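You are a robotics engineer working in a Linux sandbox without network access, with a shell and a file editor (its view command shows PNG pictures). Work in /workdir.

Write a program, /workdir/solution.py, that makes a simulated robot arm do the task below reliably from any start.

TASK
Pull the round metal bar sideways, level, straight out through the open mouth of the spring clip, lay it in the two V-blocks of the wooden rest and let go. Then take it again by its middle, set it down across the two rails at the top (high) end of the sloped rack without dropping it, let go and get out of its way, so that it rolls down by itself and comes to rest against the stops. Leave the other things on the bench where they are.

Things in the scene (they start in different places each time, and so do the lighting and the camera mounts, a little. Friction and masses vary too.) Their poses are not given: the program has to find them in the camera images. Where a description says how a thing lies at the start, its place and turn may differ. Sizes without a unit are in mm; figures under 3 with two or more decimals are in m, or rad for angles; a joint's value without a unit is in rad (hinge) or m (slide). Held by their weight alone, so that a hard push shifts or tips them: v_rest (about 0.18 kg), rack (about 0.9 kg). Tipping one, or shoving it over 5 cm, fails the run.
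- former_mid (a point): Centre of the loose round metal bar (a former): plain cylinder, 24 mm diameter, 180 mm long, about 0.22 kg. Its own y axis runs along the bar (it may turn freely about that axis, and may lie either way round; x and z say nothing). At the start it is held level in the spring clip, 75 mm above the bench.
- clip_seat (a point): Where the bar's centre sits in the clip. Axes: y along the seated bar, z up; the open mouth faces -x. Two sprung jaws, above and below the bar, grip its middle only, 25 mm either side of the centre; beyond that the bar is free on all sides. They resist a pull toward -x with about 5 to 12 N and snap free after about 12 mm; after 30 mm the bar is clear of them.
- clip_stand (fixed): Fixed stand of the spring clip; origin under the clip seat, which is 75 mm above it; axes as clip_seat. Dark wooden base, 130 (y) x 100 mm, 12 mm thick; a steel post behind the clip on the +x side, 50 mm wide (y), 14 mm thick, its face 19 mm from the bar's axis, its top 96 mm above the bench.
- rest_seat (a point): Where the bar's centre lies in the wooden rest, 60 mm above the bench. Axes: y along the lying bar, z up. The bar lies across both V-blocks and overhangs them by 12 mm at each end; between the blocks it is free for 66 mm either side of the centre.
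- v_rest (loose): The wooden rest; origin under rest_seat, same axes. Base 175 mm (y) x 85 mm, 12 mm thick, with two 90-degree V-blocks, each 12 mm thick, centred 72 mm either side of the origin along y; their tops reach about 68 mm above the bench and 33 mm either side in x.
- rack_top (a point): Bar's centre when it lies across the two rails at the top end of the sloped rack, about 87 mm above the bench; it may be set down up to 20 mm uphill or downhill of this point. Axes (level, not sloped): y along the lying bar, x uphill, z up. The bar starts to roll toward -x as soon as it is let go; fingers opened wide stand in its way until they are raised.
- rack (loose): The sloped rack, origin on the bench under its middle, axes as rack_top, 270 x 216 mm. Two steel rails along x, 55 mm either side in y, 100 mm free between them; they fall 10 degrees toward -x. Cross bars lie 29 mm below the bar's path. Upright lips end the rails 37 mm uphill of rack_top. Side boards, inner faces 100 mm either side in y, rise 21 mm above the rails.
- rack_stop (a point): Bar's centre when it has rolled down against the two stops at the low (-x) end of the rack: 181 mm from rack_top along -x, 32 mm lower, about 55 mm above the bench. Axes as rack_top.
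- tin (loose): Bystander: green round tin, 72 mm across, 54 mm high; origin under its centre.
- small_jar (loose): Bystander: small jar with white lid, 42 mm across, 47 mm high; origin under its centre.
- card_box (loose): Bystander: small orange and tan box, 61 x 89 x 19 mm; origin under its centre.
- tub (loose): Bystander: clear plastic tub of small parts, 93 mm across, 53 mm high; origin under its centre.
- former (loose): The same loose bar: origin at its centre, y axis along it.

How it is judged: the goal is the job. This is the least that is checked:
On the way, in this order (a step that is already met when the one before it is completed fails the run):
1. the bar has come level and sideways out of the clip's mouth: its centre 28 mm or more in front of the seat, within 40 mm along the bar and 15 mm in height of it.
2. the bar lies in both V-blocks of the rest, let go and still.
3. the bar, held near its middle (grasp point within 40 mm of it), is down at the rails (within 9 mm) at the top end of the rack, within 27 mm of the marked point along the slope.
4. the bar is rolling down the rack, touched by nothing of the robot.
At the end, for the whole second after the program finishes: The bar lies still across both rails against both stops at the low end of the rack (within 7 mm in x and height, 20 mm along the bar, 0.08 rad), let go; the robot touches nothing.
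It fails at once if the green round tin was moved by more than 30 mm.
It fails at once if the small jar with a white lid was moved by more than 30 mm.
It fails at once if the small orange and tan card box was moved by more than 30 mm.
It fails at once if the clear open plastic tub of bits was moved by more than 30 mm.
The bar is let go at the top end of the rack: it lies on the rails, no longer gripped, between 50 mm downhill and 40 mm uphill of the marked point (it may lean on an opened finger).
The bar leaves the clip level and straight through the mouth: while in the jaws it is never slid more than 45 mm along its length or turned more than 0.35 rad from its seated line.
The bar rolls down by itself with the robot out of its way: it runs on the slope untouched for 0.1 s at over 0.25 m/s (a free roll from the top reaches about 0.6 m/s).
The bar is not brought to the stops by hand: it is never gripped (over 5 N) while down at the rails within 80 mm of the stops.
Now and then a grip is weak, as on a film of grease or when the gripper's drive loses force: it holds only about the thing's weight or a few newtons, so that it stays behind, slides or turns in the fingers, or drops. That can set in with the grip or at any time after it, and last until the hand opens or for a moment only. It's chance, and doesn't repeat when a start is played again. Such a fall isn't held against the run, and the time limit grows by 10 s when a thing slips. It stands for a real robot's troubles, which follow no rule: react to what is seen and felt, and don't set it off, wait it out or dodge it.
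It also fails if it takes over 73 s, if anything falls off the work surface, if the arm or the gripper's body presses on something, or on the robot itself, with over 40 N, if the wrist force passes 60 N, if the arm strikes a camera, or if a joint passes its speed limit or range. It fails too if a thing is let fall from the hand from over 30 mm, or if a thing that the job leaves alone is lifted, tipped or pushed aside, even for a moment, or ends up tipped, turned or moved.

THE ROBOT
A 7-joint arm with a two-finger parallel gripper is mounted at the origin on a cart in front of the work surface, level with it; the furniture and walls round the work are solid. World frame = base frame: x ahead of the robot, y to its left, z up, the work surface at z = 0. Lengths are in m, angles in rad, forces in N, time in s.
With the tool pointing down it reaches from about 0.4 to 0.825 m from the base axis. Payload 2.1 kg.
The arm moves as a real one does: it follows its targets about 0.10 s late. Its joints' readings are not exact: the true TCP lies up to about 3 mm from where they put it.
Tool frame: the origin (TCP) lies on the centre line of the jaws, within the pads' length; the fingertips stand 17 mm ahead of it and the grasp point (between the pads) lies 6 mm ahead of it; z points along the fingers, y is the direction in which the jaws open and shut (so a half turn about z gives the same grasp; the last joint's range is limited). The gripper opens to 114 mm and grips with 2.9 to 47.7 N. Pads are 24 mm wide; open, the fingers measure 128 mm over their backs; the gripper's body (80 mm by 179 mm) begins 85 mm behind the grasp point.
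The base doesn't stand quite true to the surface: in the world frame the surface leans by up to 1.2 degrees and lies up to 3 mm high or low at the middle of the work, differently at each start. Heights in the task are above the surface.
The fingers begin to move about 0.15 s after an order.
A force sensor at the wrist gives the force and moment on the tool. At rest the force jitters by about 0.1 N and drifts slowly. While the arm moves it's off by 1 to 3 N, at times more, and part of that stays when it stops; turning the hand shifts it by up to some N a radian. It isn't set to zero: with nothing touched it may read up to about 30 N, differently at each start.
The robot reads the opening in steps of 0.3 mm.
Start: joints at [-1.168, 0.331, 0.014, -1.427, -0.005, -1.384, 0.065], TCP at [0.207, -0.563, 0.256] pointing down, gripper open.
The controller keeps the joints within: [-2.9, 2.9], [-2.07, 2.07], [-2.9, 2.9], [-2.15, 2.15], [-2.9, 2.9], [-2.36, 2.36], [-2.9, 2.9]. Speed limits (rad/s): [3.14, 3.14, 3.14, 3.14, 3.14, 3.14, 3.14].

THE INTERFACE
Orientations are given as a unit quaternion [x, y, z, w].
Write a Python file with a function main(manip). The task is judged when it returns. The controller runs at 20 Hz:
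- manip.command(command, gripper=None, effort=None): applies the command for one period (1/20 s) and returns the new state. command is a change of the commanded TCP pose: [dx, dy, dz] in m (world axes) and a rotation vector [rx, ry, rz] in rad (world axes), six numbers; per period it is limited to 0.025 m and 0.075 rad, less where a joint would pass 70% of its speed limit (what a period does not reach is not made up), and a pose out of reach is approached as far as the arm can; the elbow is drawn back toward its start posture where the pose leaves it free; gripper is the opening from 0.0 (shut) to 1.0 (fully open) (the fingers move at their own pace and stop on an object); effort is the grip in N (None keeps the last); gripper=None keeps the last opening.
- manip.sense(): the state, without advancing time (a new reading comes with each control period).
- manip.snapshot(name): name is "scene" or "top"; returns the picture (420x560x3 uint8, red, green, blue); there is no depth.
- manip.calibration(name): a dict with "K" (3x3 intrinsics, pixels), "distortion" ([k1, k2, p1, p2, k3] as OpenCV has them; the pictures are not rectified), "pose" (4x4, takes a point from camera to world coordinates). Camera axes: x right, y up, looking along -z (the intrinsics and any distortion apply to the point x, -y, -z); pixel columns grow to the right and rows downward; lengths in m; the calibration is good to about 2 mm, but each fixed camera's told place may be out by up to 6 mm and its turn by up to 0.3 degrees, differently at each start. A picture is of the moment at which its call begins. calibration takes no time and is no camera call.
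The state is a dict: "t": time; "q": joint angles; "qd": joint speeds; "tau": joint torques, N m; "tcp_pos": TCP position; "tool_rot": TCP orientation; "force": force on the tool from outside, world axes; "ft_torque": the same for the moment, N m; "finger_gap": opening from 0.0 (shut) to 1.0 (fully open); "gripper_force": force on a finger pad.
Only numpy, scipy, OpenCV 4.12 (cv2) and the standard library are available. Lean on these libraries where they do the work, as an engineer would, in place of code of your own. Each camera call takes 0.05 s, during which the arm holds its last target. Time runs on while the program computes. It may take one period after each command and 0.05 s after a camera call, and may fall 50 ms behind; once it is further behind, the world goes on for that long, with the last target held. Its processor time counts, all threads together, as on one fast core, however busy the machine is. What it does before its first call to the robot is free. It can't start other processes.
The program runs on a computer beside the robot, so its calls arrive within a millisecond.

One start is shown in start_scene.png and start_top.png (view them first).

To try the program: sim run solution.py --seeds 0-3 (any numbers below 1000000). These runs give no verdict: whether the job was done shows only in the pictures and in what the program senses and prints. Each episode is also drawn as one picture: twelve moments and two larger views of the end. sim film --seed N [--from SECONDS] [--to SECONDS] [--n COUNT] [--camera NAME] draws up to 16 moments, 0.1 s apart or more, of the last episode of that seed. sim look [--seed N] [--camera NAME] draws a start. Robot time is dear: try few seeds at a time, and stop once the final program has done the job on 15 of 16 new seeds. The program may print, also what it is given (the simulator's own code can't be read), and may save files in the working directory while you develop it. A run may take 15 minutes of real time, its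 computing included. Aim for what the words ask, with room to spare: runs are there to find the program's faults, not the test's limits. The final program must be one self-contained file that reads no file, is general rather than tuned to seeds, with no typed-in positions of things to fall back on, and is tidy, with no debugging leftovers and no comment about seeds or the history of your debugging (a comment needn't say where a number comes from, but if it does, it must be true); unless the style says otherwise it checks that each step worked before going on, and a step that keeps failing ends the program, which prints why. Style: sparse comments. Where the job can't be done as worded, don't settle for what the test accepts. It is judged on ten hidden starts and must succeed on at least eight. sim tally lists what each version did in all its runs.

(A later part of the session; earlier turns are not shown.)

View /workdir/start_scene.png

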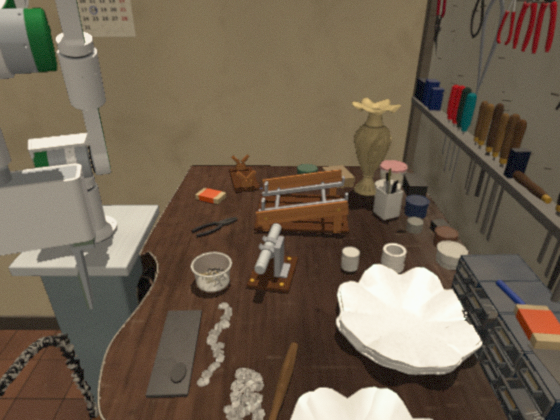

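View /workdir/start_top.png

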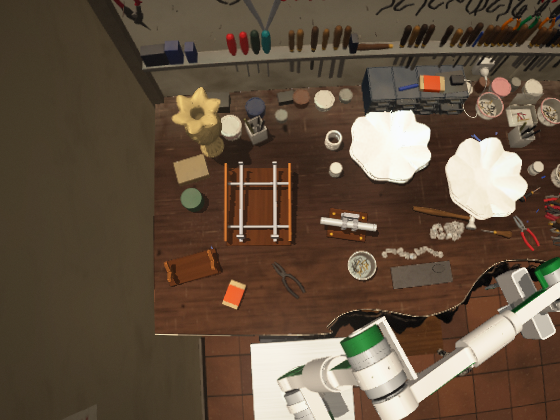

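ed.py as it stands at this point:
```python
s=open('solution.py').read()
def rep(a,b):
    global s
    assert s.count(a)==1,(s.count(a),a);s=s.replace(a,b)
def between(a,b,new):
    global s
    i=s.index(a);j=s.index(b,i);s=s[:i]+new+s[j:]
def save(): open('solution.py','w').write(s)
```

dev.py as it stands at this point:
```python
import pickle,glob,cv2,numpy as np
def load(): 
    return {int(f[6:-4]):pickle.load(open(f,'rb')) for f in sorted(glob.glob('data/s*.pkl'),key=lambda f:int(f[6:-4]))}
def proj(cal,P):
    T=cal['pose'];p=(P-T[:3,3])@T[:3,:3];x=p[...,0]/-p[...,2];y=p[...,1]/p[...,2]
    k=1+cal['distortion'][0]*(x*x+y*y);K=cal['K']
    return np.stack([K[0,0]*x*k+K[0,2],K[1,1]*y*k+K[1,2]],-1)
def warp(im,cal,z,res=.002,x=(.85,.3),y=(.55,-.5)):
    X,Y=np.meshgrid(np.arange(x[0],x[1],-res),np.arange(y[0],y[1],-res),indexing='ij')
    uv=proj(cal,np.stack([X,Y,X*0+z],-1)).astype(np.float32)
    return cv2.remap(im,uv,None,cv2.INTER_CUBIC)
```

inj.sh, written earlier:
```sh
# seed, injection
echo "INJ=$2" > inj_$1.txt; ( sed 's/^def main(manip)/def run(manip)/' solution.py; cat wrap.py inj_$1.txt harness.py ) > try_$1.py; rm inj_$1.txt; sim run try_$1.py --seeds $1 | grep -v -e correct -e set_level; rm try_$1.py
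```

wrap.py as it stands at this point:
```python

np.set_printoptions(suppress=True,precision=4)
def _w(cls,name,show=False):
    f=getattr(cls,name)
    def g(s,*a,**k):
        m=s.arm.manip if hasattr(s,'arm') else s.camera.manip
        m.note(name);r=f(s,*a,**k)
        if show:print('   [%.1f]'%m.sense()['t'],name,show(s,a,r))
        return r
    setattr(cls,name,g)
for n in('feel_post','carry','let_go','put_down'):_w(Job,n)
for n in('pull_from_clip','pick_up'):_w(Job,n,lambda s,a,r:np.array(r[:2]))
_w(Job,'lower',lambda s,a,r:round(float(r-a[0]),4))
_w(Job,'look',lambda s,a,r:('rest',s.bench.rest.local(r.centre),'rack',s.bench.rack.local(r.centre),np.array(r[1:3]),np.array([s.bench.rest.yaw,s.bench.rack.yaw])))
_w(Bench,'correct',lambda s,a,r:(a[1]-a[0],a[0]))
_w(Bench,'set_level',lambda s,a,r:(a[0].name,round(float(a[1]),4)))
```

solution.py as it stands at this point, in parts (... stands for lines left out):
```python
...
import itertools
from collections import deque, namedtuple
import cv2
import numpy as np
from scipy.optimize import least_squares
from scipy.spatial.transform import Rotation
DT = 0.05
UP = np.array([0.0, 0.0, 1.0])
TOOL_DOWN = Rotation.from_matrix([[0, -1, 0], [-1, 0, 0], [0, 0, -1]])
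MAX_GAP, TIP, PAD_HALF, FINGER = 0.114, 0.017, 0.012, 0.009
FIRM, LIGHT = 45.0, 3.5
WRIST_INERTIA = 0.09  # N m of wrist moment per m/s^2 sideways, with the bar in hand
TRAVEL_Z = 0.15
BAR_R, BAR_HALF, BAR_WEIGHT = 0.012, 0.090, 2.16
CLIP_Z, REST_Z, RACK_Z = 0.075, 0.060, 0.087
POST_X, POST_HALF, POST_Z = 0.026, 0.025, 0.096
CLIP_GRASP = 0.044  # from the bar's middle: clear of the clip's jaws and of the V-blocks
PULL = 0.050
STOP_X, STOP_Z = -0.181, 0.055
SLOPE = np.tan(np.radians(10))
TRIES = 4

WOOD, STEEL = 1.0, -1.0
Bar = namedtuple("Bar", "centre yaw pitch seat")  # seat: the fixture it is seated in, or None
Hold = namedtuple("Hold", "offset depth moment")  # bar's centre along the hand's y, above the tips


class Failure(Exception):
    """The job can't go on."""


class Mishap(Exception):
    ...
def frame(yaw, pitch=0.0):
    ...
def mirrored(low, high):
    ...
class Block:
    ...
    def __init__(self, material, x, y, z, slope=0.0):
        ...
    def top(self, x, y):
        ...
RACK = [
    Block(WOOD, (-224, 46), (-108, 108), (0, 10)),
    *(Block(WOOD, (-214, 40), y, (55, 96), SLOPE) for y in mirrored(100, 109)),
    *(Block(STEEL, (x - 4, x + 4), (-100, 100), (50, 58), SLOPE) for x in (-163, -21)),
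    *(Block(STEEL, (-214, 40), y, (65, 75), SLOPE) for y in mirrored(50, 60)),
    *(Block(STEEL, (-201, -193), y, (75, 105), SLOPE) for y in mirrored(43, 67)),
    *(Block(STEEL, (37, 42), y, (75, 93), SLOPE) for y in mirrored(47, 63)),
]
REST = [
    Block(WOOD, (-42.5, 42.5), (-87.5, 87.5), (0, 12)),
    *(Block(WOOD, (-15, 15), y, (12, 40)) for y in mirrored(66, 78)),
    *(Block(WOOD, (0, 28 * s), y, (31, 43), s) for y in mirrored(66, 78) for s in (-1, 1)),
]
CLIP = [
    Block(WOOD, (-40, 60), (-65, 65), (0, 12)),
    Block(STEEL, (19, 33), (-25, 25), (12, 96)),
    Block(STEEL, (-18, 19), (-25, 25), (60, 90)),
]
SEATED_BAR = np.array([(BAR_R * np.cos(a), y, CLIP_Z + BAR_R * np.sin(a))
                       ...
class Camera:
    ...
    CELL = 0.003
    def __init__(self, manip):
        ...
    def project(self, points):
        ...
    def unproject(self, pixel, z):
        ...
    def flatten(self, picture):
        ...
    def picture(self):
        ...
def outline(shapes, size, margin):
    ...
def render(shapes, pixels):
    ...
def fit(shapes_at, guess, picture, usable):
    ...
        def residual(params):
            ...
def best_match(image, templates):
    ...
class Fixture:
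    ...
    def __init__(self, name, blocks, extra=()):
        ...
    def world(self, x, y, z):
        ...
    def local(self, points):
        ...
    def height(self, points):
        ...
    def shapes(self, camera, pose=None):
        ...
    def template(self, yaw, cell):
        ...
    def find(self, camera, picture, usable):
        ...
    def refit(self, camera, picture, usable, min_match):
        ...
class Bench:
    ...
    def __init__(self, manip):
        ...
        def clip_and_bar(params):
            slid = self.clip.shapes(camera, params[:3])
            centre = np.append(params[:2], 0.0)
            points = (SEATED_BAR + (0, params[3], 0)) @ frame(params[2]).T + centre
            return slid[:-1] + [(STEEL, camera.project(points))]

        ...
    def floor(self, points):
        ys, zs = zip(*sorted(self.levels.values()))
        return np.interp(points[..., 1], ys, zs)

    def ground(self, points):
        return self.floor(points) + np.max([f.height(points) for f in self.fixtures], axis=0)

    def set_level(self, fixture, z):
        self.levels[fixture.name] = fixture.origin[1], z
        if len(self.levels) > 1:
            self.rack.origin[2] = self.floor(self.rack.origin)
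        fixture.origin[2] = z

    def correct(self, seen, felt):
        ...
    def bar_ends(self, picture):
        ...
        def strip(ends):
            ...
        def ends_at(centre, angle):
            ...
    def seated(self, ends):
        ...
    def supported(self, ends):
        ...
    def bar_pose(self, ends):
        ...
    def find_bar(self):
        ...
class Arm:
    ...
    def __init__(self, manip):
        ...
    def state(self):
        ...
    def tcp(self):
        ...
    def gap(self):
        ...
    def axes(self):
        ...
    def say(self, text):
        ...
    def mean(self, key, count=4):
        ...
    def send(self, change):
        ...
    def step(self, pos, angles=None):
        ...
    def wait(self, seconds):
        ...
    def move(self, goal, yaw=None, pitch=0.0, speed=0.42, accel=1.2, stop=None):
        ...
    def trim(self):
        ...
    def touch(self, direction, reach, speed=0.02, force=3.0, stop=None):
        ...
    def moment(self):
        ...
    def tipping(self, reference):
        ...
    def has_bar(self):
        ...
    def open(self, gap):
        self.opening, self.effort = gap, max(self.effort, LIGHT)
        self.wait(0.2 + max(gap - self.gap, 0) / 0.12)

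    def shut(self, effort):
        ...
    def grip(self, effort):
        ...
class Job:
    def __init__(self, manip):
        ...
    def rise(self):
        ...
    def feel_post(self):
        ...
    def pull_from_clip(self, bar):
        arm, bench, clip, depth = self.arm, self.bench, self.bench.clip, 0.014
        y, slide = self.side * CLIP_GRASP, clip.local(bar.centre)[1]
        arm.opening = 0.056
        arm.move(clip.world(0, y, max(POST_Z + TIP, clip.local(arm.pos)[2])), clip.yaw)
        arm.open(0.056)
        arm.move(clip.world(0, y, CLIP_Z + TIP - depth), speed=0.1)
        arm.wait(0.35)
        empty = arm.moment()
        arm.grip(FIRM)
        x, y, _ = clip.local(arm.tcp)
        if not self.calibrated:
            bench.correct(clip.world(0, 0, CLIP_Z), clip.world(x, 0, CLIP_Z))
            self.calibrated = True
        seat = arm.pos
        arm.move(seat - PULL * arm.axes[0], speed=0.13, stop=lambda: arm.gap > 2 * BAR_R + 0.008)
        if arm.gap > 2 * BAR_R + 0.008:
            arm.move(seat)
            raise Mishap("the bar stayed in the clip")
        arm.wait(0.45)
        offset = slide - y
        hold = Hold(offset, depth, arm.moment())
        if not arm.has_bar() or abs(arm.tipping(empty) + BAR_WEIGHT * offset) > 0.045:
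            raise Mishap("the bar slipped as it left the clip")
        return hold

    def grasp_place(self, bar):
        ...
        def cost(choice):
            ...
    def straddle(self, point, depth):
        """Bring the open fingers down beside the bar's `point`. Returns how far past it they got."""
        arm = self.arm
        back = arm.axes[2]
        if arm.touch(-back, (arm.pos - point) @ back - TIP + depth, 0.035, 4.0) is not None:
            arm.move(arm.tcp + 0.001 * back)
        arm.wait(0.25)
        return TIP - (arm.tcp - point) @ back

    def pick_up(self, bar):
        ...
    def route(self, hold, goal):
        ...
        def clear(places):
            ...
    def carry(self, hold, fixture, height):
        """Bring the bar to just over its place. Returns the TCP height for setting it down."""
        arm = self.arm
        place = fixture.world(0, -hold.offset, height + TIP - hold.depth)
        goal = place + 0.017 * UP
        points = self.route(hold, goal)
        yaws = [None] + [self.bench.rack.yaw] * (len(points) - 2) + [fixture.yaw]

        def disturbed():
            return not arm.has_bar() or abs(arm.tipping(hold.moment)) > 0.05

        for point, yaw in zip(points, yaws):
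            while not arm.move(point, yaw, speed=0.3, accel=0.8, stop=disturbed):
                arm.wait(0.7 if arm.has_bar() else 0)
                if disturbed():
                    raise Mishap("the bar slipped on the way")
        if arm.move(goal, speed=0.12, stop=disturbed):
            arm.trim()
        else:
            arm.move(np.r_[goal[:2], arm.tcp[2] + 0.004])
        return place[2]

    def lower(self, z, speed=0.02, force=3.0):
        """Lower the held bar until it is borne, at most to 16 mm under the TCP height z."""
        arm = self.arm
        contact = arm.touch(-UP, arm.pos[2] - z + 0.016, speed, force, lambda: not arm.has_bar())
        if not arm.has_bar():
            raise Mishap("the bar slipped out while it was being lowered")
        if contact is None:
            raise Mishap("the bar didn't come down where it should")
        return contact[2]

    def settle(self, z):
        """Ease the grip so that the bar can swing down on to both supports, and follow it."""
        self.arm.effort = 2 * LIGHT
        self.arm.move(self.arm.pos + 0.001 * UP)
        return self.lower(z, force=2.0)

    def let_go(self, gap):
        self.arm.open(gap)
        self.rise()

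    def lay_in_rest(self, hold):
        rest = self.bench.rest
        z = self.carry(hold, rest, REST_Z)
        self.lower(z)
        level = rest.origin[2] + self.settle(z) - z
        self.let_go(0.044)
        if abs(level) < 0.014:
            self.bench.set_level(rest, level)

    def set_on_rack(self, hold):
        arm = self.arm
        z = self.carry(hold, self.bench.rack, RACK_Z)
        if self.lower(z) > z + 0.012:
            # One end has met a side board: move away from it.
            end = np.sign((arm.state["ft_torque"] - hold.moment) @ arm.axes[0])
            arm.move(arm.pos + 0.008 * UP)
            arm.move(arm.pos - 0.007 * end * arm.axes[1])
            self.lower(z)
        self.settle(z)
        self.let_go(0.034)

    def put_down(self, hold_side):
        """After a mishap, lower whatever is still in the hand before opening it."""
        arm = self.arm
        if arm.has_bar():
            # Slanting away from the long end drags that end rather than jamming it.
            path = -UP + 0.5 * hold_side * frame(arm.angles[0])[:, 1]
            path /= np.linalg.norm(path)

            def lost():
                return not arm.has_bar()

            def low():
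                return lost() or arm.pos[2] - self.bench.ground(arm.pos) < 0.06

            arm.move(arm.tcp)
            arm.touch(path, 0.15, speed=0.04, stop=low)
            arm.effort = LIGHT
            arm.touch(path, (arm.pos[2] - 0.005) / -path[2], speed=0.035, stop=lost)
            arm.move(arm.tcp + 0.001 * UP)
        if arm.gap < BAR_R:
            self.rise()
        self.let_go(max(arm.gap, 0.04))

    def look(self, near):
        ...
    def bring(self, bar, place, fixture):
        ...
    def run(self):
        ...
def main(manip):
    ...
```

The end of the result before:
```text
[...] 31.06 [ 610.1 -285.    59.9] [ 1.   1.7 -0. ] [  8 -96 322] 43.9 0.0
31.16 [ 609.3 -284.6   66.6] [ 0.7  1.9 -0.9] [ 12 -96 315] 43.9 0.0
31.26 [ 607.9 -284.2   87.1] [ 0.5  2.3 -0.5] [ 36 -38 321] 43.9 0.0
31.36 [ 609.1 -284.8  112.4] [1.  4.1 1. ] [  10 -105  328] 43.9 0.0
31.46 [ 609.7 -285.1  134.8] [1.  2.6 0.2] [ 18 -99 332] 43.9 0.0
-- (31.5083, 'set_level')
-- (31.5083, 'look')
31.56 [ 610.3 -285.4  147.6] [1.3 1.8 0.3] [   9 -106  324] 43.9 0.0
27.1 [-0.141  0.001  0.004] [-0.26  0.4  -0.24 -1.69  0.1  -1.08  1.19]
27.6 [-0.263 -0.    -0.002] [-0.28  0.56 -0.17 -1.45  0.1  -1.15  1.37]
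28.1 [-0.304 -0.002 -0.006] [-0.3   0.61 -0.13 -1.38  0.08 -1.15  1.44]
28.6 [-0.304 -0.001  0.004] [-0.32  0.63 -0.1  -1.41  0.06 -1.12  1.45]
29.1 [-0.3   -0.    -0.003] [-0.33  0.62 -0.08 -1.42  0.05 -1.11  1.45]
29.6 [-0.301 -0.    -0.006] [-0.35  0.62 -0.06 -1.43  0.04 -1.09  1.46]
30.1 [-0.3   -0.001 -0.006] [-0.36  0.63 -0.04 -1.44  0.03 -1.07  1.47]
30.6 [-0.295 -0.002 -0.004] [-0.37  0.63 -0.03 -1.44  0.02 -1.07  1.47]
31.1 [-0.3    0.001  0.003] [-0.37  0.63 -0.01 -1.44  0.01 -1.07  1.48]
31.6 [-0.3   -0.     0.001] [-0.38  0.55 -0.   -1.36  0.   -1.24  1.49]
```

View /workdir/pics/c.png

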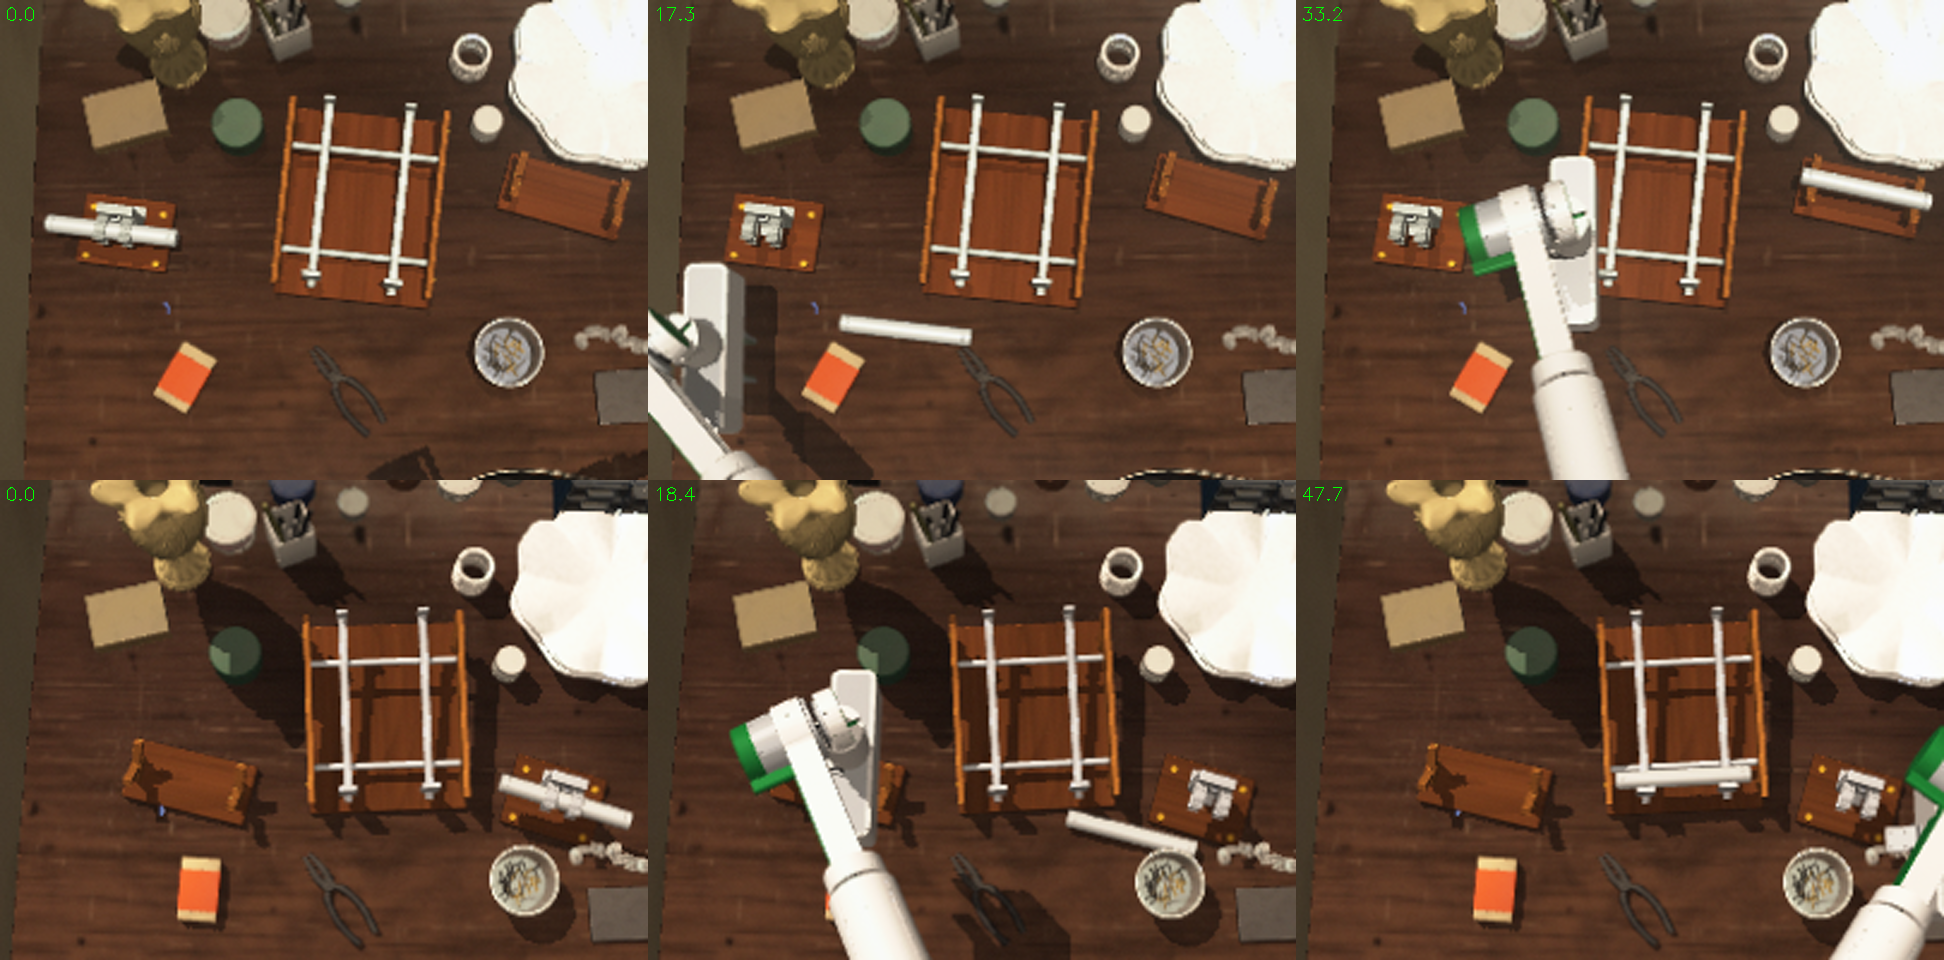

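```bash
cd /workdir; python3 - <<'E'
from ed import *
between("    def lower(self, z","    def let_go(",'''    def lower(self, z, force=3.0):
        """Lower the held bar until it meets something, at most to 16 mm under the TCP height z."""
        arm = self.arm
        contact = arm.touch(-UP, arm.pos[2] - z + 0.016, force=force,
                            stop=lambda: not arm.has_bar())
        if not arm.has_bar():
            raise Mishap("the bar slipped out while it was being lowered")
        return None if contact is None else contact[2]

    def set_down(self, z):
        """Lower the bar until it is borne. Returns the TCP height there."""
        arm = self.arm
        hanging = arm.mean("force")[2]
        contact = self.lower(z)
        if contact is None:
            # In a weak grip the bar slides up between the pads, and only its weight goes.
            arm.wait(0.3)
            if arm.mean("force")[2] - hanging < BAR_WEIGHT / 2:
                raise Mishap("the bar didn't come down where it should")
        return contact or arm.tcp[2]

    def settle(self, z):
        """Ease the grip so that the bar can swing down on to both supports, and follow it."""
        arm = self.arm
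        arm.move(arm.tcp + 0.001 * UP)
        arm.effort = 2 * LIGHT
        return self.lower(z, force=2.0) or arm.tcp[2]

''')
rep("        self.lower(z)\n        level","        self.set_down(z)\n        level")
rep("if self.lower(z) > z","if self.set_down(z) > z")
rep("            self.lower(z)\n","            self.set_down(z)\n")
rep('''        for point, yaw in zip(points, yaws):
''','''        alarms = 0
        for point, yaw in zip(points, yaws):
''')
rep('''                if disturbed():
                    raise Mishap("the bar slipped on the way")''','''                alarms += 1
                if disturbed() or alarms > TRIES:
                    raise Mishap("the bar slipped on the way")''')
rep("self.bench.clip, 0.014","self.bench.clip, 0.015")
save()
s=open('wrap.py').read().replace("round(float(r-a[0]),4)","r and round(float(r-a[0]),4)");open('wrap.py','w').write(s)
import pickle,glob,numpy as np
for f in sorted(glob.glob('data/r_*'))[1:]:
    d=pickle.load(open(f,'rb'));L=d['log'];N=d['notes'];t=np.array([l['t'] for l in L]);p=np.array([l['tcp_pos'] for l in L]);M=np.array([l['ft_torque'] for l in L])
    mom=lambda i:M[i-5:i+1].mean(0)+.09*np.cross((p[i]-p[i-1]-p[i-6]+p[i-7])/(6*.05**2),[0,0,1])
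    out=[]
    for k,(t0,n) in enumerate(N[:-1]):
        if n=='carry' and N[k+1][1]=='lower':
            i0,i1=np.searchsorted(t,[t0-.01,N[k+1][0]-.6]);out.append(round(max(abs((mom(i)-mom(i0))[0]) for i in range(i0,i1)),3))
            if N[k-1][1] in('pull_from_clip','correct'):
                j=[i for i in range(i0) if abs(L[i]['g']*114-56)<.01][-1];out.append(('dM',round((mom(i0)-mom(j))[0],3)))
    print(f,*out)
E
for s in $(seq 100 149); do f=$(sim look --seed $s --camera top | awk '{print $2}'); mv $f looks/top_$s.png; done
cat > t3.py <<'E'
import glob,cv2,numpy as np,solution as S
from dev import load
cal=load()[2]['top_cal']
class M:
    def calibration(s,n):return cal
    def snapshot(s,n):return s.im
of=S.fit;R=[]
def fit(*a):
    r=of(*a);R.append(r[1]);return r
S.fit=fit;rows=[]
for f in sorted(glob.glob('looks/*')):
    m=M();m.im=cv2.imread(f)[...,::-1];R.clear()
    try:b=S.Bench(m)
    except Exception as e:print(f,e,R);continue
    rows.append(R[:3]+[v for x in b.fixtures for v in(x.origin[0],abs(x.origin[1]),x.yaw)]+[b.bar_slide])
    if min(R)<.85:print(f,np.round(R,2))
np.set_printoptions(suppress=True,precision=3,linewidth=200);print(len(rows));print(np.min(rows,0));print(np.max(rows,0))
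E
OMP_NUM_THREADS=1 python3 t3.py
```

```text
data/r_18621288.pkl 0.016 ('dM', np.float64(0.074)) 0.018
data/r_18629530.pkl 0.022 ('dM', np.float64(0.098))
data/r_18641547.pkl 0.017 ('dM', np.float64(0.114)) 0.073 0.009
data/r_18854980.pkl 0.013 ('dM', np.float64(0.082)) 0.013
data/r_18858359.pkl 0.018 ('dM', np.float64(0.096)) 0.045
data/r_18858754.pkl 0.037 ('dM', np.float64(-0.063)) 0.029
data/r_18859921.pkl 0.031 ('dM', np.float64(-0.101)) 0.02
data/r_19000755.pkl
data/r_19104949.pkl 0.024 0.045
data/r_19203140.pkl 0.057 ('dM', np.float64(0.099))
data/r_19367956.pkl 0.037 0.024
data/r_19450290.pkl 0.056 ('dM', np.float64(0.099)) 0.008
data/r_19548486.pkl 0.02 0.026
data/r_19549477.pkl 0.022 0.027
data/r_19555649.pkl 0.012 0.035
data/r_19557391.pkl 0.017 ('dM', np.float64(-0.079)) 0.013 0.025
looks/top_116.png [0.87 0.84 0.91 0.86]
looks/top_144.png [0.95 0.93 0.84 0.94]
looks/top_20.png [0.93 0.94 0.82 0.95]
70
[ 0.865  0.841  0.817  0.596  0.001 -0.255  0.414  0.177 -0.366  0.403  0.167 -0.31  -0.011]
[0.957 0.958 0.986 0.715 0.125 0.22  0.609 0.374 0.277 0.626 0.384 0.353 0.007]
```

```bash
cd /workdir; python3 - <<'E'
from ed import *
rep("abs(arm.tipping(empty) + BAR_WEIGHT * offset) > 0.045","arm.tipping(empty) / (-BAR_WEIGHT * offset) < 0.5")
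rep('''Hold = namedtuple("Hold", "offset depth moment")  # bar's centre along the hand's y, above the tips''','''# The bar's centre lies `offset` along the bar from the hand and `depth` above the fingertips.
Hold = namedtuple("Hold", "offset depth moment")''')
rep("self.opening, self.effort = gap, max(self.effort, LIGHT)","self.opening = gap")
rep('''            slid = self.clip.shapes(camera, params[:3])
            centre = np.append(params[:2], 0.0)
            points = (SEATED_BAR + (0, params[3], 0)) @ frame(params[2]).T + centre
            return slid[:-1] + [(STEEL, camera.project(points))]
''','''            x, y, yaw, slide = params
            bar = (SEATED_BAR + (0, slide, 0)) @ frame(yaw).T + (x, y, 0)
            return self.clip.shapes(camera, (x, y, yaw))[:-1] + [(STEEL, camera.project(bar))]
''')
rep("def put_down(self, hold_side)","def put_down(self, side)");rep("0.5 * hold_side","0.5 * side")
rep("Returns how far past it they got.","Returns the depth reached.")
save()
E
sh inj.sh 2 "('pull_from_clip',0,3.35,99,'weak')"; sed -n '/^class Arm/,$p' solution.py; awk 'length>100' solution.py
```

```text
seed 2: ran (52.01 s, 2.11 s of it while the program computed)
  peaks (forces smoothed over 0.04 s; joint_speed as a share of its limit): {'wrist_N': 18.07, 'joint_speed': 0.4}
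  printed:
       INJECT ('pull_from_clip', 0, 3.35, 99, 'weak') 10.93 [ 0.5742 -0.1897  0.0738]
     11.8 s: the bar slipped as it left the clip
       [17.0] look ('rest', array([ 0.1549, -0.5152,  0.009 ]), 'rack', array([-0.1766, -0.2158,  0.009 ]), array([-0.2576, -0.    ]), array([-0.2674, -0.023 ]))
     16.4 s: the bar is at [ 0.517 -0.202  0.009] and has to be taken again
     24.1 s: weak grip, 5.9 N
       [26.0] pick_up [-0.      0.0122]
       [31.4] lower 0.0049
       [32.2] lower 0.0006
       [35.3] look ('rest', array([0.0002, 0.0041, 0.06  ]), 'rack', array([-0.1987,  0.3257,  0.0622]), array([-0.2779, -0.    ]), array([-0.2782, -0.0238]))
     34.6 s: the bar lies in place in the rest
       [41.4] pick_up [-0.      0.0167]
       [46.9] lower -0.0011
       [47.6] lower -0.0016
       [50.7] look ('rest', array([ 0.0967, -0.3077,  0.0528]), 'rack', array([-0.1833, -0.0006,  0.055 ]), array([-0.024, -0.   ]), array([-0.2876, -0.0232]))
     50.1 s: the bar lies in place in the rack
    data/r_19969049.pkl
seed 2 drawn, picture: /workdir/pics/film_30_2.png
1 run
class Arm:
    """Smooth, guarded moves. At yaw 0 the hand points down and its jaws shut along x."""

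    def __init__(self, manip):
        self.manip = manip
        self.history = deque([manip.sense()] * 8, maxlen=8)
        self.opening, self.effort = MAX_GAP, FIRM
        self.pos = self.tcp
        rotation = Rotation.from_quat(self.state["tool_rot"]) * TOOL_DOWN.inv()
        self.angles = rotation.as_euler("ZXY")[:2]

    @property
    def state(self):
        return self.history[-1]

    @property
    def tcp(self):
        return np.array(self.state["tcp_pos"])

    @property
    def gap(self):
        return self.state["finger_gap"] * MAX_GAP

    @property
    def axes(self):
        return frame(*self.angles).T

    def say(self, text):
        print(f"{self.state['t']:5.1f} s: {text}")

    def mean(self, key, count=4):
        return np.mean([s[key] for s in list(self.history)[-count:]], axis=0)

    def send(self, change):
        self.history.append(self.manip.command(change, gripper=self.opening / MAX_GAP,
                                               effort=self.effort))

    def step(self, pos, angles=None):
        angles = self.angles if angles is None else angles
        turn = Rotation.from_matrix(frame(*angles) @ self.axes).as_rotvec()
        self.send(np.r_[pos - self.pos, turn])
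        self.pos, self.angles = pos, angles

    def wait(self, seconds):
        for _ in range(round(seconds / DT)):
            self.send(np.zeros(6))

    def move(self, goal, yaw=None, pitch=0.0, speed=0.42, accel=1.2, stop=None):
        """Move in a straight line. Returns False if `stop` ended the move."""
        start, angles, force = self.pos, self.angles, self.mean("force")
        turn = np.zeros(2) if yaw is None else np.array([yaw, pitch]) - angles
        length = np.linalg.norm(goal - start)
        seconds = max(np.pi / 2 * length / speed, np.pi / 2 * np.linalg.norm(turn) / 1.2,
                      np.pi * np.sqrt(length / (2 * accel)), DT)
        count = int(np.ceil(seconds / DT))
        for share in (1 - np.cos(np.pi * np.arange(1, count + 1) / count)) / 2:
            last = self.pos
            self.step(start + share * (goal - start), angles + share * turn)
            if np.linalg.norm(self.state["force"] - force) > 25:
                self.step(self.pos + np.clip(self.tcp - self.pos, -0.014, 0.014))
                raise Mishap("the hand ran into something")
            if stop and stop():
                stride = self.pos - last
                for brake in 0.6, 0.3, 0.1:
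                    self.step(self.pos + brake * stride)
                return False
        return True

    def trim(self):
        """Let the arm settle, then take out what is left between target and measured pose."""
        self.wait(0.3)
        target = Rotation.from_matrix(self.axes.T) * TOOL_DOWN
        turn = (target * Rotation.from_quat(self.state["tool_rot"]).inv()).as_rotvec()
        error = np.r_[self.pos - self.tcp, turn]
        if np.linalg.norm(error[:3]) > 0.03:
            raise Failure("the place is out of the arm's reach")
        for _ in range(3):
            self.send(error / 3)

    def touch(self, direction, reach, speed=0.02, force=3.0, stop=None):
        """Creep on until something resists. Returns the TCP position there, or None."""
        self.wait(0.2)
        free = self.mean("force")
        for tick in range(round(reach / speed / DT)):
            self.step(self.pos + direction * speed * DT)
            push = (free - self.state["force"]) @ direction
            advance = (self.tcp - self.history[-3]["tcp_pos"]) @ direction
            stalled = tick > 4 and advance < 0.5 * speed * 2 * DT
            if push > (force if stalled else force + 3.5):
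                contact = self.tcp
                self.step(self.pos - direction * speed * 0.1)
                return contact
            if stop and stop():
                break
        return None

    def moment(self):
        """Recent wrist moment, less the part due to sideways acceleration."""
        p = [s["tcp_pos"] for s in self.history]
        acceleration = (p[-1] - p[-2] - p[1] + p[0]) / (6 * DT ** 2)
        return self.mean("ft_torque", 6) + WRIST_INERTIA * np.cross(acceleration, UP)

    def tipping(self, reference):
        """Change of the moment about the jaws' axis, about which the bar can swing."""
        return (self.moment() - reference) @ self.axes[0]

    def has_bar(self):
        return abs(self.gap - 2 * BAR_R) < 0.004

    def open(self, gap):
        self.opening = gap
        self.wait(0.2 + max(gap - self.gap, 0) / 0.12)

    def shut(self, effort):
        """Shut gently on the bar, giving way sideways so as to centre on it, then tighten."""
        across, free = self.axes[0], self.mean("force")
        self.opening, self.effort, held = self.gap, LIGHT, 0
        for _ in range(50):
            self.opening = max(self.opening - 0.003, 0.0)
            push = (self.state["force"] - free) @ across
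            self.step(self.pos + across * np.clip(0.0003 * push, -0.001, 0.001))
            held = held + 1 if self.has_bar() and abs(push) < 1.0 else 0
            if held >= 6 or self.gap < BAR_R:
                break
        self.opening, self.effort = 0.0, effort
        self.wait(0.3)

    def grip(self, effort):
        """Grip the bar, anew if the pads don't press as they should."""
        for _ in range(TRIES + 1):
            self.shut(effort)
            if not self.has_bar():
                raise Mishap(f"the fingers stopped {1000 * self.gap:.0f} mm apart, not on the bar")
            if self.state["gripper_force"] > 0.6 * effort:
                return
            self.say(f"weak grip, {self.state['gripper_force']:.1f} N")
            self.open(0.036)
        raise Mishap("the grip stays weak")


class Job:
    def __init__(self, manip):
        self.bench, self.arm = Bench(manip), Arm(manip)
        self.side = np.sign(self.bench.clip.local(self.bench.rest.origin)[1])
        self.calibrated = False

    def rise(self):
        arm = self.arm
        if arm.pos[2] < TRAVEL_Z - 0.01:
            arm.move(np.r_[arm.pos[:2], TRAVEL_Z], accel=1.5)

    def feel_post(self):
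        """Touch the top and the side of the clip's post to correct the camera's error."""
        arm, clip, side = self.arm, self.bench.clip, self.side
        along = frame(clip.yaw)[:, 1]
        arm.opening = 0.009
        arm.move(clip.world(POST_X, 0, POST_Z + TIP + 0.05), clip.yaw)
        arm.move(clip.world(POST_X, 0, POST_Z + TIP + 0.017))
        arm.trim()
        contact = arm.touch(-UP, 0.036)
        if contact is None:
            raise Failure("can't feel the top of the clip's post")
        z, beside = contact[2], side * (POST_HALF + PAD_HALF)
        for y, rise in (0, 0.007), (beside + side * 0.018, 0.007), (beside + side * 0.018, -0.006):
            arm.move(clip.world(POST_X, y, z + rise))
        contact = arm.touch(-side * along, 0.038, force=1.5)
        if contact is None:
            raise Failure("can't feel the side of the clip's post")
        seen = clip.world(POST_X, 0, POST_Z)
        felt = clip.world(POST_X, clip.local(contact)[1] - beside, z - TIP)
        self.bench.correct(seen, felt)
        self.bench.set_level(clip, z - TIP - POST_Z)
        arm.move(clip.world(POST_X, side * CLIP_GRASP, POST_Z + TIP))

    def pull_from_clip(self, bar):
        arm, bench, clip, depth = self.arm, self.bench, self.bench.clip, 0.015
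        y, slide = self.side * CLIP_GRASP, clip.local(bar.centre)[1]
        arm.opening = 0.056
        arm.move(clip.world(0, y, max(POST_Z + TIP, clip.local(arm.pos)[2])), clip.yaw)
        arm.open(0.056)
        arm.move(clip.world(0, y, CLIP_Z + TIP - depth), speed=0.1)
        arm.wait(0.35)
        empty = arm.moment()
        arm.grip(FIRM)
        x, y, _ = clip.local(arm.tcp)
        if not self.calibrated:
            bench.correct(clip.world(0, 0, CLIP_Z), clip.world(x, 0, CLIP_Z))
            self.calibrated = True
        seat = arm.pos
        arm.move(seat - PULL * arm.axes[0], speed=0.13, stop=lambda: arm.gap > 2 * BAR_R + 0.008)
        if arm.gap > 2 * BAR_R + 0.008:
            arm.move(seat)
            raise Mishap("the bar stayed in the clip")
        arm.wait(0.45)
        offset = slide - y
        hold = Hold(offset, depth, arm.moment())
        if not arm.has_bar() or arm.tipping(empty) / (-BAR_WEIGHT * offset) < 0.5:
            raise Mishap("the bar slipped as it left the clip")
        return hold

    def grasp_place(self, bar):
        """Offset from the bar's middle and opening that leave the fingers most room."""
        across, along, _ = frame(bar.yaw, bar.pitch).T

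        def cost(choice):
            offset, gap = choice
            u = np.linspace(BAR_R, gap / 2 + FINGER + 0.002, 6)
            u, v = np.meshgrid(np.r_[u, -u], offset + np.linspace(-0.016, 0.016, 9))
            points = bar.centre + u[..., None] * across + v[..., None] * along
            blocked = (self.bench.ground(points) - points[..., 2]).max() + 0.008
            return max(blocked, 0) + 0.1 * abs(offset) - 0.02 * gap

        return min(itertools.product(np.arange(-4, 5) * 0.008, (0.044, 0.034)), key=cost)

    def straddle(self, point, depth):
        """Bring the open fingers down beside the bar's `point`. Returns the depth reached."""
        arm = self.arm
        back = arm.axes[2]
        if arm.touch(-back, (arm.pos - point) @ back - TIP + depth, 0.035, 4.0) is not None:
            arm.move(arm.tcp + 0.001 * back)
        arm.wait(0.25)
        return TIP - (arm.tcp - point) @ back

    def pick_up(self, bar):
        """Take the bar by its middle from wherever it lies."""
        arm, bench = self.arm, self.bench
        offset, gap = self.grasp_place(bar)
        point = bar.centre + offset * frame(bar.yaw, bar.pitch)[:, 1]
        yaw, pitch = bar.yaw, np.clip(bar.pitch, -0.6, 0.6)
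        if yaw < np.arctan2(point[1], point[0]) - 1.05:  # beyond the last joint's range
            yaw, pitch, offset = yaw + np.pi, -pitch, -offset
        across, _, back = frame(yaw, pitch).T
        arm.opening = gap
        arm.move(point + back * max(0.05, (TRAVEL_Z - point[2]) / back[2]), yaw, pitch)
        arm.move(point + back * (TIP + BAR_R + 0.01))
        arm.trim()
        depth = self.straddle(point, 0.017)
        if -0.007 < depth < 0.005:
            # A finger stands on a low edge: roll the bar away from that edge.
            front, rear = bench.ground(point + np.outer((-1, 1), across) * (gap / 2 + FINGER))
            arm.move(arm.pos + 0.001 * back + np.sign(front - rear) * gap / 2 * across, speed=0.04)
            depth = self.straddle(point, 0.017)
        x, y, _ = bench.rack.local(bar.centre)
        near_stops = abs(x - STOP_X) < 0.095 and abs(y) < 0.11  # never gripped hard down there
        if depth < 0.003:
            raise Mishap("the fingers can't get down beside the bar")
        arm.grip(LIGHT if near_stops else FIRM)
        arm.move(arm.pos + 0.035 * UP, speed=0.08 if near_stops else 0.15)
        if near_stops:
            arm.wait(0.1)
        arm.effort = FIRM
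        if abs(pitch) > 0.05 or abs(yaw) > 0.6:
            self.rise()
            arm.move(arm.pos, yaw if abs(yaw) < 0.6 else 0.0)
        arm.wait(0.35)
        if not arm.has_bar():
            raise Mishap("the bar stayed behind")
        return Hold(-offset, depth, arm.moment())

    def route(self, hold, goal):
        """Waypoints low over what lies between the hand and the goal.

        The rack is crossed at its low end, where a dropped bar can't get under the rails.
        """
        arm, rack = self.arm, self.bench.rack
        points = [arm.pos, goal]
        first, last = rack.local(np.array(points))
        if abs(first[1] - last[1]) > 0.1:
            points[1:1] = [rack.world(STOP_X, y, 0) for x, y, _ in (first, last)
                           if x > STOP_X + 0.02]
        points = np.array(points)
        across, along, _ = arm.axes
        body = [u * across + v * along for u in np.linspace(-0.03, 0.03, 7)
                for v in hold.offset + np.linspace(-0.1, 0.1, 11)]

        def clear(places):
            return np.maximum(self.bench.ground(places[:, None] + body).max(1), 0.065) + TIP + 0.025

        points[:, 2] = clear(points)
        for leg in range(len(points) - 1):
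            line = np.linspace(points[leg], points[leg + 1], 60)
            points[leg:leg + 2, 2] += max((clear(line) - line[:, 2]).max(), 0)
        return points

    def carry(self, hold, fixture, height):
        """Bring the bar to just over its place. Returns the TCP height for setting it down."""
        arm = self.arm
        place = fixture.world(0, -hold.offset, height + TIP - hold.depth)
        goal = place + 0.017 * UP
        points = self.route(hold, goal)
        yaws = [None] + [self.bench.rack.yaw] * (len(points) - 2) + [fixture.yaw]

        def disturbed():
            return not arm.has_bar() or abs(arm.tipping(hold.moment)) > 0.05

        alarms = 0
        for point, yaw in zip(points, yaws):
            while not arm.move(point, yaw, speed=0.3, accel=0.8, stop=disturbed):
                arm.wait(0.7 if arm.has_bar() else 0)
                alarms += 1
                if disturbed() or alarms > TRIES:
                    raise Mishap("the bar slipped on the way")
        if arm.move(goal, speed=0.12, stop=disturbed):
            arm.trim()
        else:
            arm.move(np.r_[goal[:2], arm.tcp[2] + 0.004])
        return place[2]

    def lower(self, z, force=3.0):
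        """Lower the held bar until it meets something, at most to 16 mm under the TCP height z."""
        arm = self.arm
        contact = arm.touch(-UP, arm.pos[2] - z + 0.016, force=force,
                            stop=lambda: not arm.has_bar())
        if not arm.has_bar():
            raise Mishap("the bar slipped out while it was being lowered")
        return None if contact is None else contact[2]

    def set_down(self, z):
        """Lower the bar until it is borne. Returns the TCP height there."""
        arm = self.arm
        hanging = arm.mean("force")[2]
        contact = self.lower(z)
        if contact is None:
            # In a weak grip the bar slides up between the pads, and only its weight goes.
            arm.wait(0.3)
            if arm.mean("force")[2] - hanging < BAR_WEIGHT / 2:
                raise Mishap("the bar didn't come down where it should")
        return contact or arm.tcp[2]

    def settle(self, z):
        """Ease the grip so that the bar can swing down on to both supports, and follow it."""
        arm = self.arm
        arm.move(arm.tcp + 0.001 * UP)
        arm.effort = 2 * LIGHT
        return self.lower(z, force=2.0) or arm.tcp[2]

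    def let_go(self, gap):
        self.arm.open(gap)
        self.rise()

    def lay_in_rest(self, hold):
        rest = self.bench.rest
        z = self.carry(hold, rest, REST_Z)
        self.set_down(z)
        level = rest.origin[2] + self.settle(z) - z
        self.let_go(0.044)
        if abs(level) < 0.014:
            self.bench.set_level(rest, level)

    def set_on_rack(self, hold):
        arm = self.arm
        z = self.carry(hold, self.bench.rack, RACK_Z)
        if self.set_down(z) > z + 0.012:
            # One end has met a side board: move away from it.
            end = np.sign((arm.state["ft_torque"] - hold.moment) @ arm.axes[0])
            arm.move(arm.pos + 0.008 * UP)
            arm.move(arm.pos - 0.007 * end * arm.axes[1])
            self.set_down(z)
        self.settle(z)
        self.let_go(0.034)

    def put_down(self, side):
        """After a mishap, lower whatever is still in the hand before opening it."""
        arm = self.arm
        if arm.has_bar():
            # Slanting away from the long end drags that end rather than jamming it.
            path = -UP + 0.5 * side * frame(arm.angles[0])[:, 1]
            path /= np.linalg.norm(path)

            def lost():
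                return not arm.has_bar()

            def low():
                return lost() or arm.pos[2] - self.bench.ground(arm.pos) < 0.06

            arm.move(arm.tcp)
            arm.touch(path, 0.15, speed=0.04, stop=low)
            arm.effort = LIGHT
            arm.touch(path, (arm.pos[2] - 0.005) / -path[2], speed=0.035, stop=lost)
            arm.move(arm.tcp + 0.001 * UP)
        if arm.gap < BAR_R:
            self.rise()
        self.let_go(max(arm.gap, 0.04))

    def look(self, near):
        """Move the arm out of the camera's way and find the bar."""
        azimuth = np.arctan2(near[1], near[0])
        away = -np.sign(azimuth) if abs(azimuth) > 0.25 else -np.sign(self.bench.rest.origin[1])
        for angle in azimuth + 0.62 * away, 0.85 * away, -0.85 * away:
            self.arm.move(np.array([0.5 * np.cos(angle), 0.5 * np.sin(angle), 0.19]), 0.0)
            self.arm.wait(0.15)
            bar = self.bench.find_bar()
            if bar is not None:
                return bar
        raise Failure("can't see the bar")

    def bring(self, bar, place, fixture):
        """Take the bar and `place` it, until it is seen seated in the fixture."""
        arm, clip = self.arm, self.bench.clip
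        for _ in range(TRIES):
            in_clip, placed = bar.seat is clip, False
            try:
                place(self.pull_from_clip(bar) if in_clip else self.pick_up(bar))
                placed = True
            except Mishap as mishap:
                arm.say(mishap)
                if in_clip and abs(clip.local(arm.tcp)[0]) < 0.015 and arm.pos[2] < POST_Z:
                    self.let_go(0.056)
                else:
                    self.put_down(self.side if in_clip else 0)
            bar = self.look(arm.pos)
            if placed and bar.seat is fixture:
                arm.say(f"the bar lies in place in the {fixture.name}")
                return bar
            arm.say(f"the bar is at {bar.centre.round(3)} and has to be taken again")
        raise Failure(f"the bar isn't in place in the {fixture.name} after {TRIES} tries")

    def run(self):
        bench, clip = self.bench, self.bench.clip
        self.feel_post()
        bar = Bar(clip.world(0, bench.bar_slide, CLIP_Z), clip.yaw, 0.0, clip)
        bar = self.bring(bar, self.lay_in_rest, bench.rest)
        self.bring(bar, self.set_on_rack, bench.rack)


def main(manip):
    try:
        Job(manip).run()
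    except (Failure, Mishap) as reason:
        print(f"Stopped: {reason}")
```

```bash
cd /workdir; python3 - <<'E'
from ed import *
between("        seat = arm.pos\n","        arm.wait(0.45)",'''        seat, out = arm.pos, arm.pos - PULL * arm.axes[0]

        def pried_open():
            return arm.gap > 2 * BAR_R + 0.008

        if not arm.move(out, speed=0.13, stop=pried_open):
            if pried_open():
                arm.move(seat)
                raise Mishap("the bar stayed in the clip")
            arm.move(out)
''')
rep("where a dropped bar can't get under the rails.","where a dropped bar has least room under the rails.")
rep('''        x, y, _ = bench.rack.local(bar.centre)
        near_stops = abs(x - STOP_X) < 0.095 and abs(y) < 0.11  # never gripped hard down there
        if depth < 0.003:
            raise Mishap("the fingers can't get down beside the bar")
''','''        if depth < 0.003:
            raise Mishap("the fingers can't get down beside the bar")
        near_stops = bench.near_stops(bar.centre)
''')
rep('''    def set_level(self''','''    def near_stops(self, point):
        """Whether the point is low by the rack's stops, where the bar must not be gripped hard."""
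        x, y, z = self.rack.local(point)
        return abs(x - STOP_X) < 0.095 and abs(y) < 0.11 and z < 0.1

    def set_level(self''')
rep('''                return lost() or arm.pos[2] - self.bench.ground(arm.pos) < 0.06
''','''                return (lost() or self.bench.near_stops(arm.pos)
                        or arm.pos[2] - self.bench.ground(arm.pos) < 0.06)
''')
save()
E
sh inj.sh 2 "('pull_from_clip',0,3.05,99,'weak')"; sim run solution.py --seeds 1000-1003
```

```text
seed 2: ran (38.19 s, 1.49 s of it while the program computed)
  peaks (forces smoothed over 0.04 s; joint_speed as a share of its limit): {'wrist_N': 10.33, 'joint_speed': 0.4}
  printed:
       INJECT ('pull_from_clip', 0, 3.05, 99, 'weak') 10.43 [ 0.5777 -0.1908  0.073 ]
     10.6 s: weak grip, 2.9 N
       [12.8] pull_from_clip [-0.0469  0.015 ]
       [18.3] lower 0.0042
       [18.9] lower 0.0039
       [22.1] look ('rest', array([0.0003, 0.0035, 0.06  ]), 'rack', array([-0.2001,  0.3249,  0.0641]), array([-0.2835, -0.    ]), array([-0.2827, -0.0219]))
     21.4 s: the bar lies in place in the rest
       [27.5] pick_up [-0.      0.0169]
       [33.0] lower 0.0004
       [33.7] lower 0.0
       [36.9] look ('rest', array([ 0.0982, -0.3061,  0.0509]), 'rack', array([-0.1832, -0.0004,  0.055 ]), array([-0.0252, -0.    ]), array([-0.2847, -0.0237]))
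     36.2 s: the bar lies in place in the rack
    data/r_20050284.pkl
seed 2 drawn, picture: /workdir/pics/film_31_2.png
1 run
seed 1000: ran (41.29 s, 2.19 s of it while the program computed)
  peaks (forces smoothed over 0.04 s; joint_speed as a share of its limit): {'wrist_N': 13.66, 'joint_speed': 0.42}
  printed:
     24.0 s: the bar lies in place in the rest
     39.1 s: the bar lies in place in the rack
seed 1001: ran (46.74 s, 3.59 s of it while the program computed)
  peaks (forces smoothed over 0.04 s; joint_speed as a share of its limit): {'wrist_N': 10.78, 'joint_speed': 0.35}
  printed:
     16.1 s: the bar didn't come down where it should
     20.1 s: the bar is at [ 0.266 -0.306  0.045] and has to be taken again
     25.7 s: the fingers stopped 1 mm apart, not on the bar
     28.1 s: the bar is at [ 0.266 -0.306  0.046] and has to be taken again
     34.2 s: the fingers stopped 1 mm apart, not on the bar
     36.6 s: the bar is at [ 0.266 -0.306  0.045] and has to be taken again
     42.1 s: the fingers stopped 1 mm apart, not on the bar
     44.5 s: the bar is at [ 0.266 -0.306  0.046] and has to be taken again
    Stopped: the bar isn't in place in the rest after 4 tries
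seed 1002: ran (39.12 s, 1.67 s of it while the program computed)
  peaks (forces smoothed over 0.04 s; joint_speed as a share of its limit): {'wrist_N': 9.94, 'joint_speed': 0.38}
  printed:
     22.2 s: the bar lies in place in the rest
     37.2 s: the bar lies in place in the rack
seed 1003: ran (37.3 s, 1.6 s of it while the program computed)
  peaks (forces smoothed over 0.04 s; joint_speed as a share of its limit): {'wrist_N': 11.89, 'joint_speed': 0.33}
  printed:
     20.2 s: the bar lies in place in the rest
     35.2 s: the bar lies in place in the rack
seed 1000 drawn, picture: /workdir/pics/film_35_1000.png
seed 1001 drawn, picture: /workdir/pics/film_35_1001.png
seed 1002 drawn, picture: /workdir/pics/film_35_1002.png
seed 1003 drawn, picture: /workdir/pics/film_35_1003.png
4 run
```

View /workdir/pics/film_35_1001.png

```bash
cd /workdir; sim look --seed 1001 --camera top; sim tally | tail -2
```

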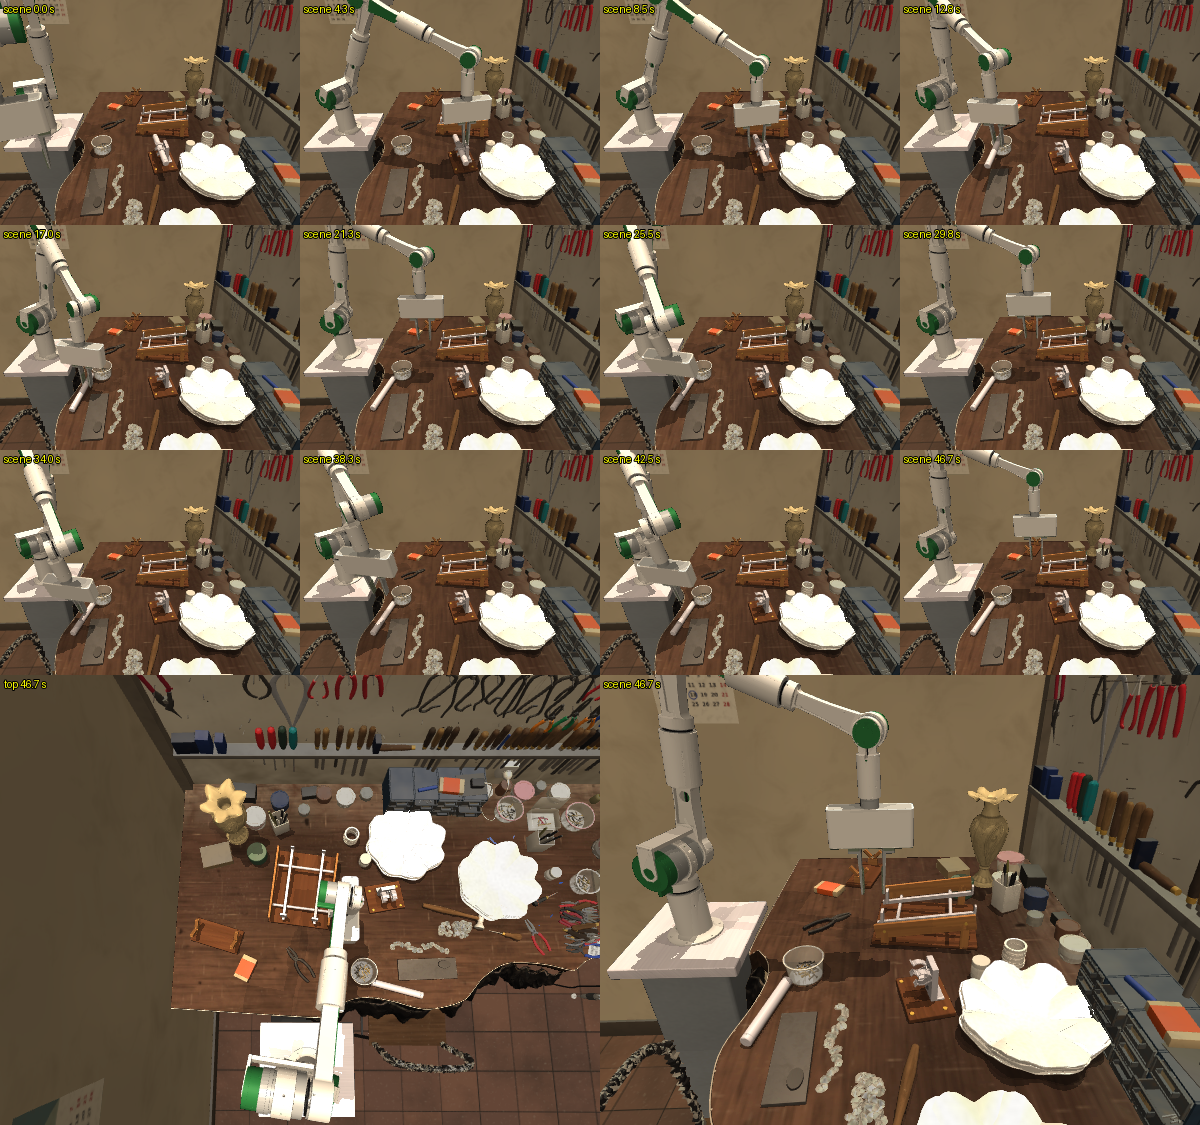

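```text
picture: /workdir/pics/look_74.png
version 17, try_2.py: 1 runs, on seeds 2; peak wrist force 10 N, highest fall 0 mm, largest shift of a thing to be left alone 0 mm
version 18, solution.py as it stands: 4 runs, on seeds 1000-1003; peak wrist force 14 N, highest fall 0 mm, largest shift of a thing to be left alone 0 mm
```

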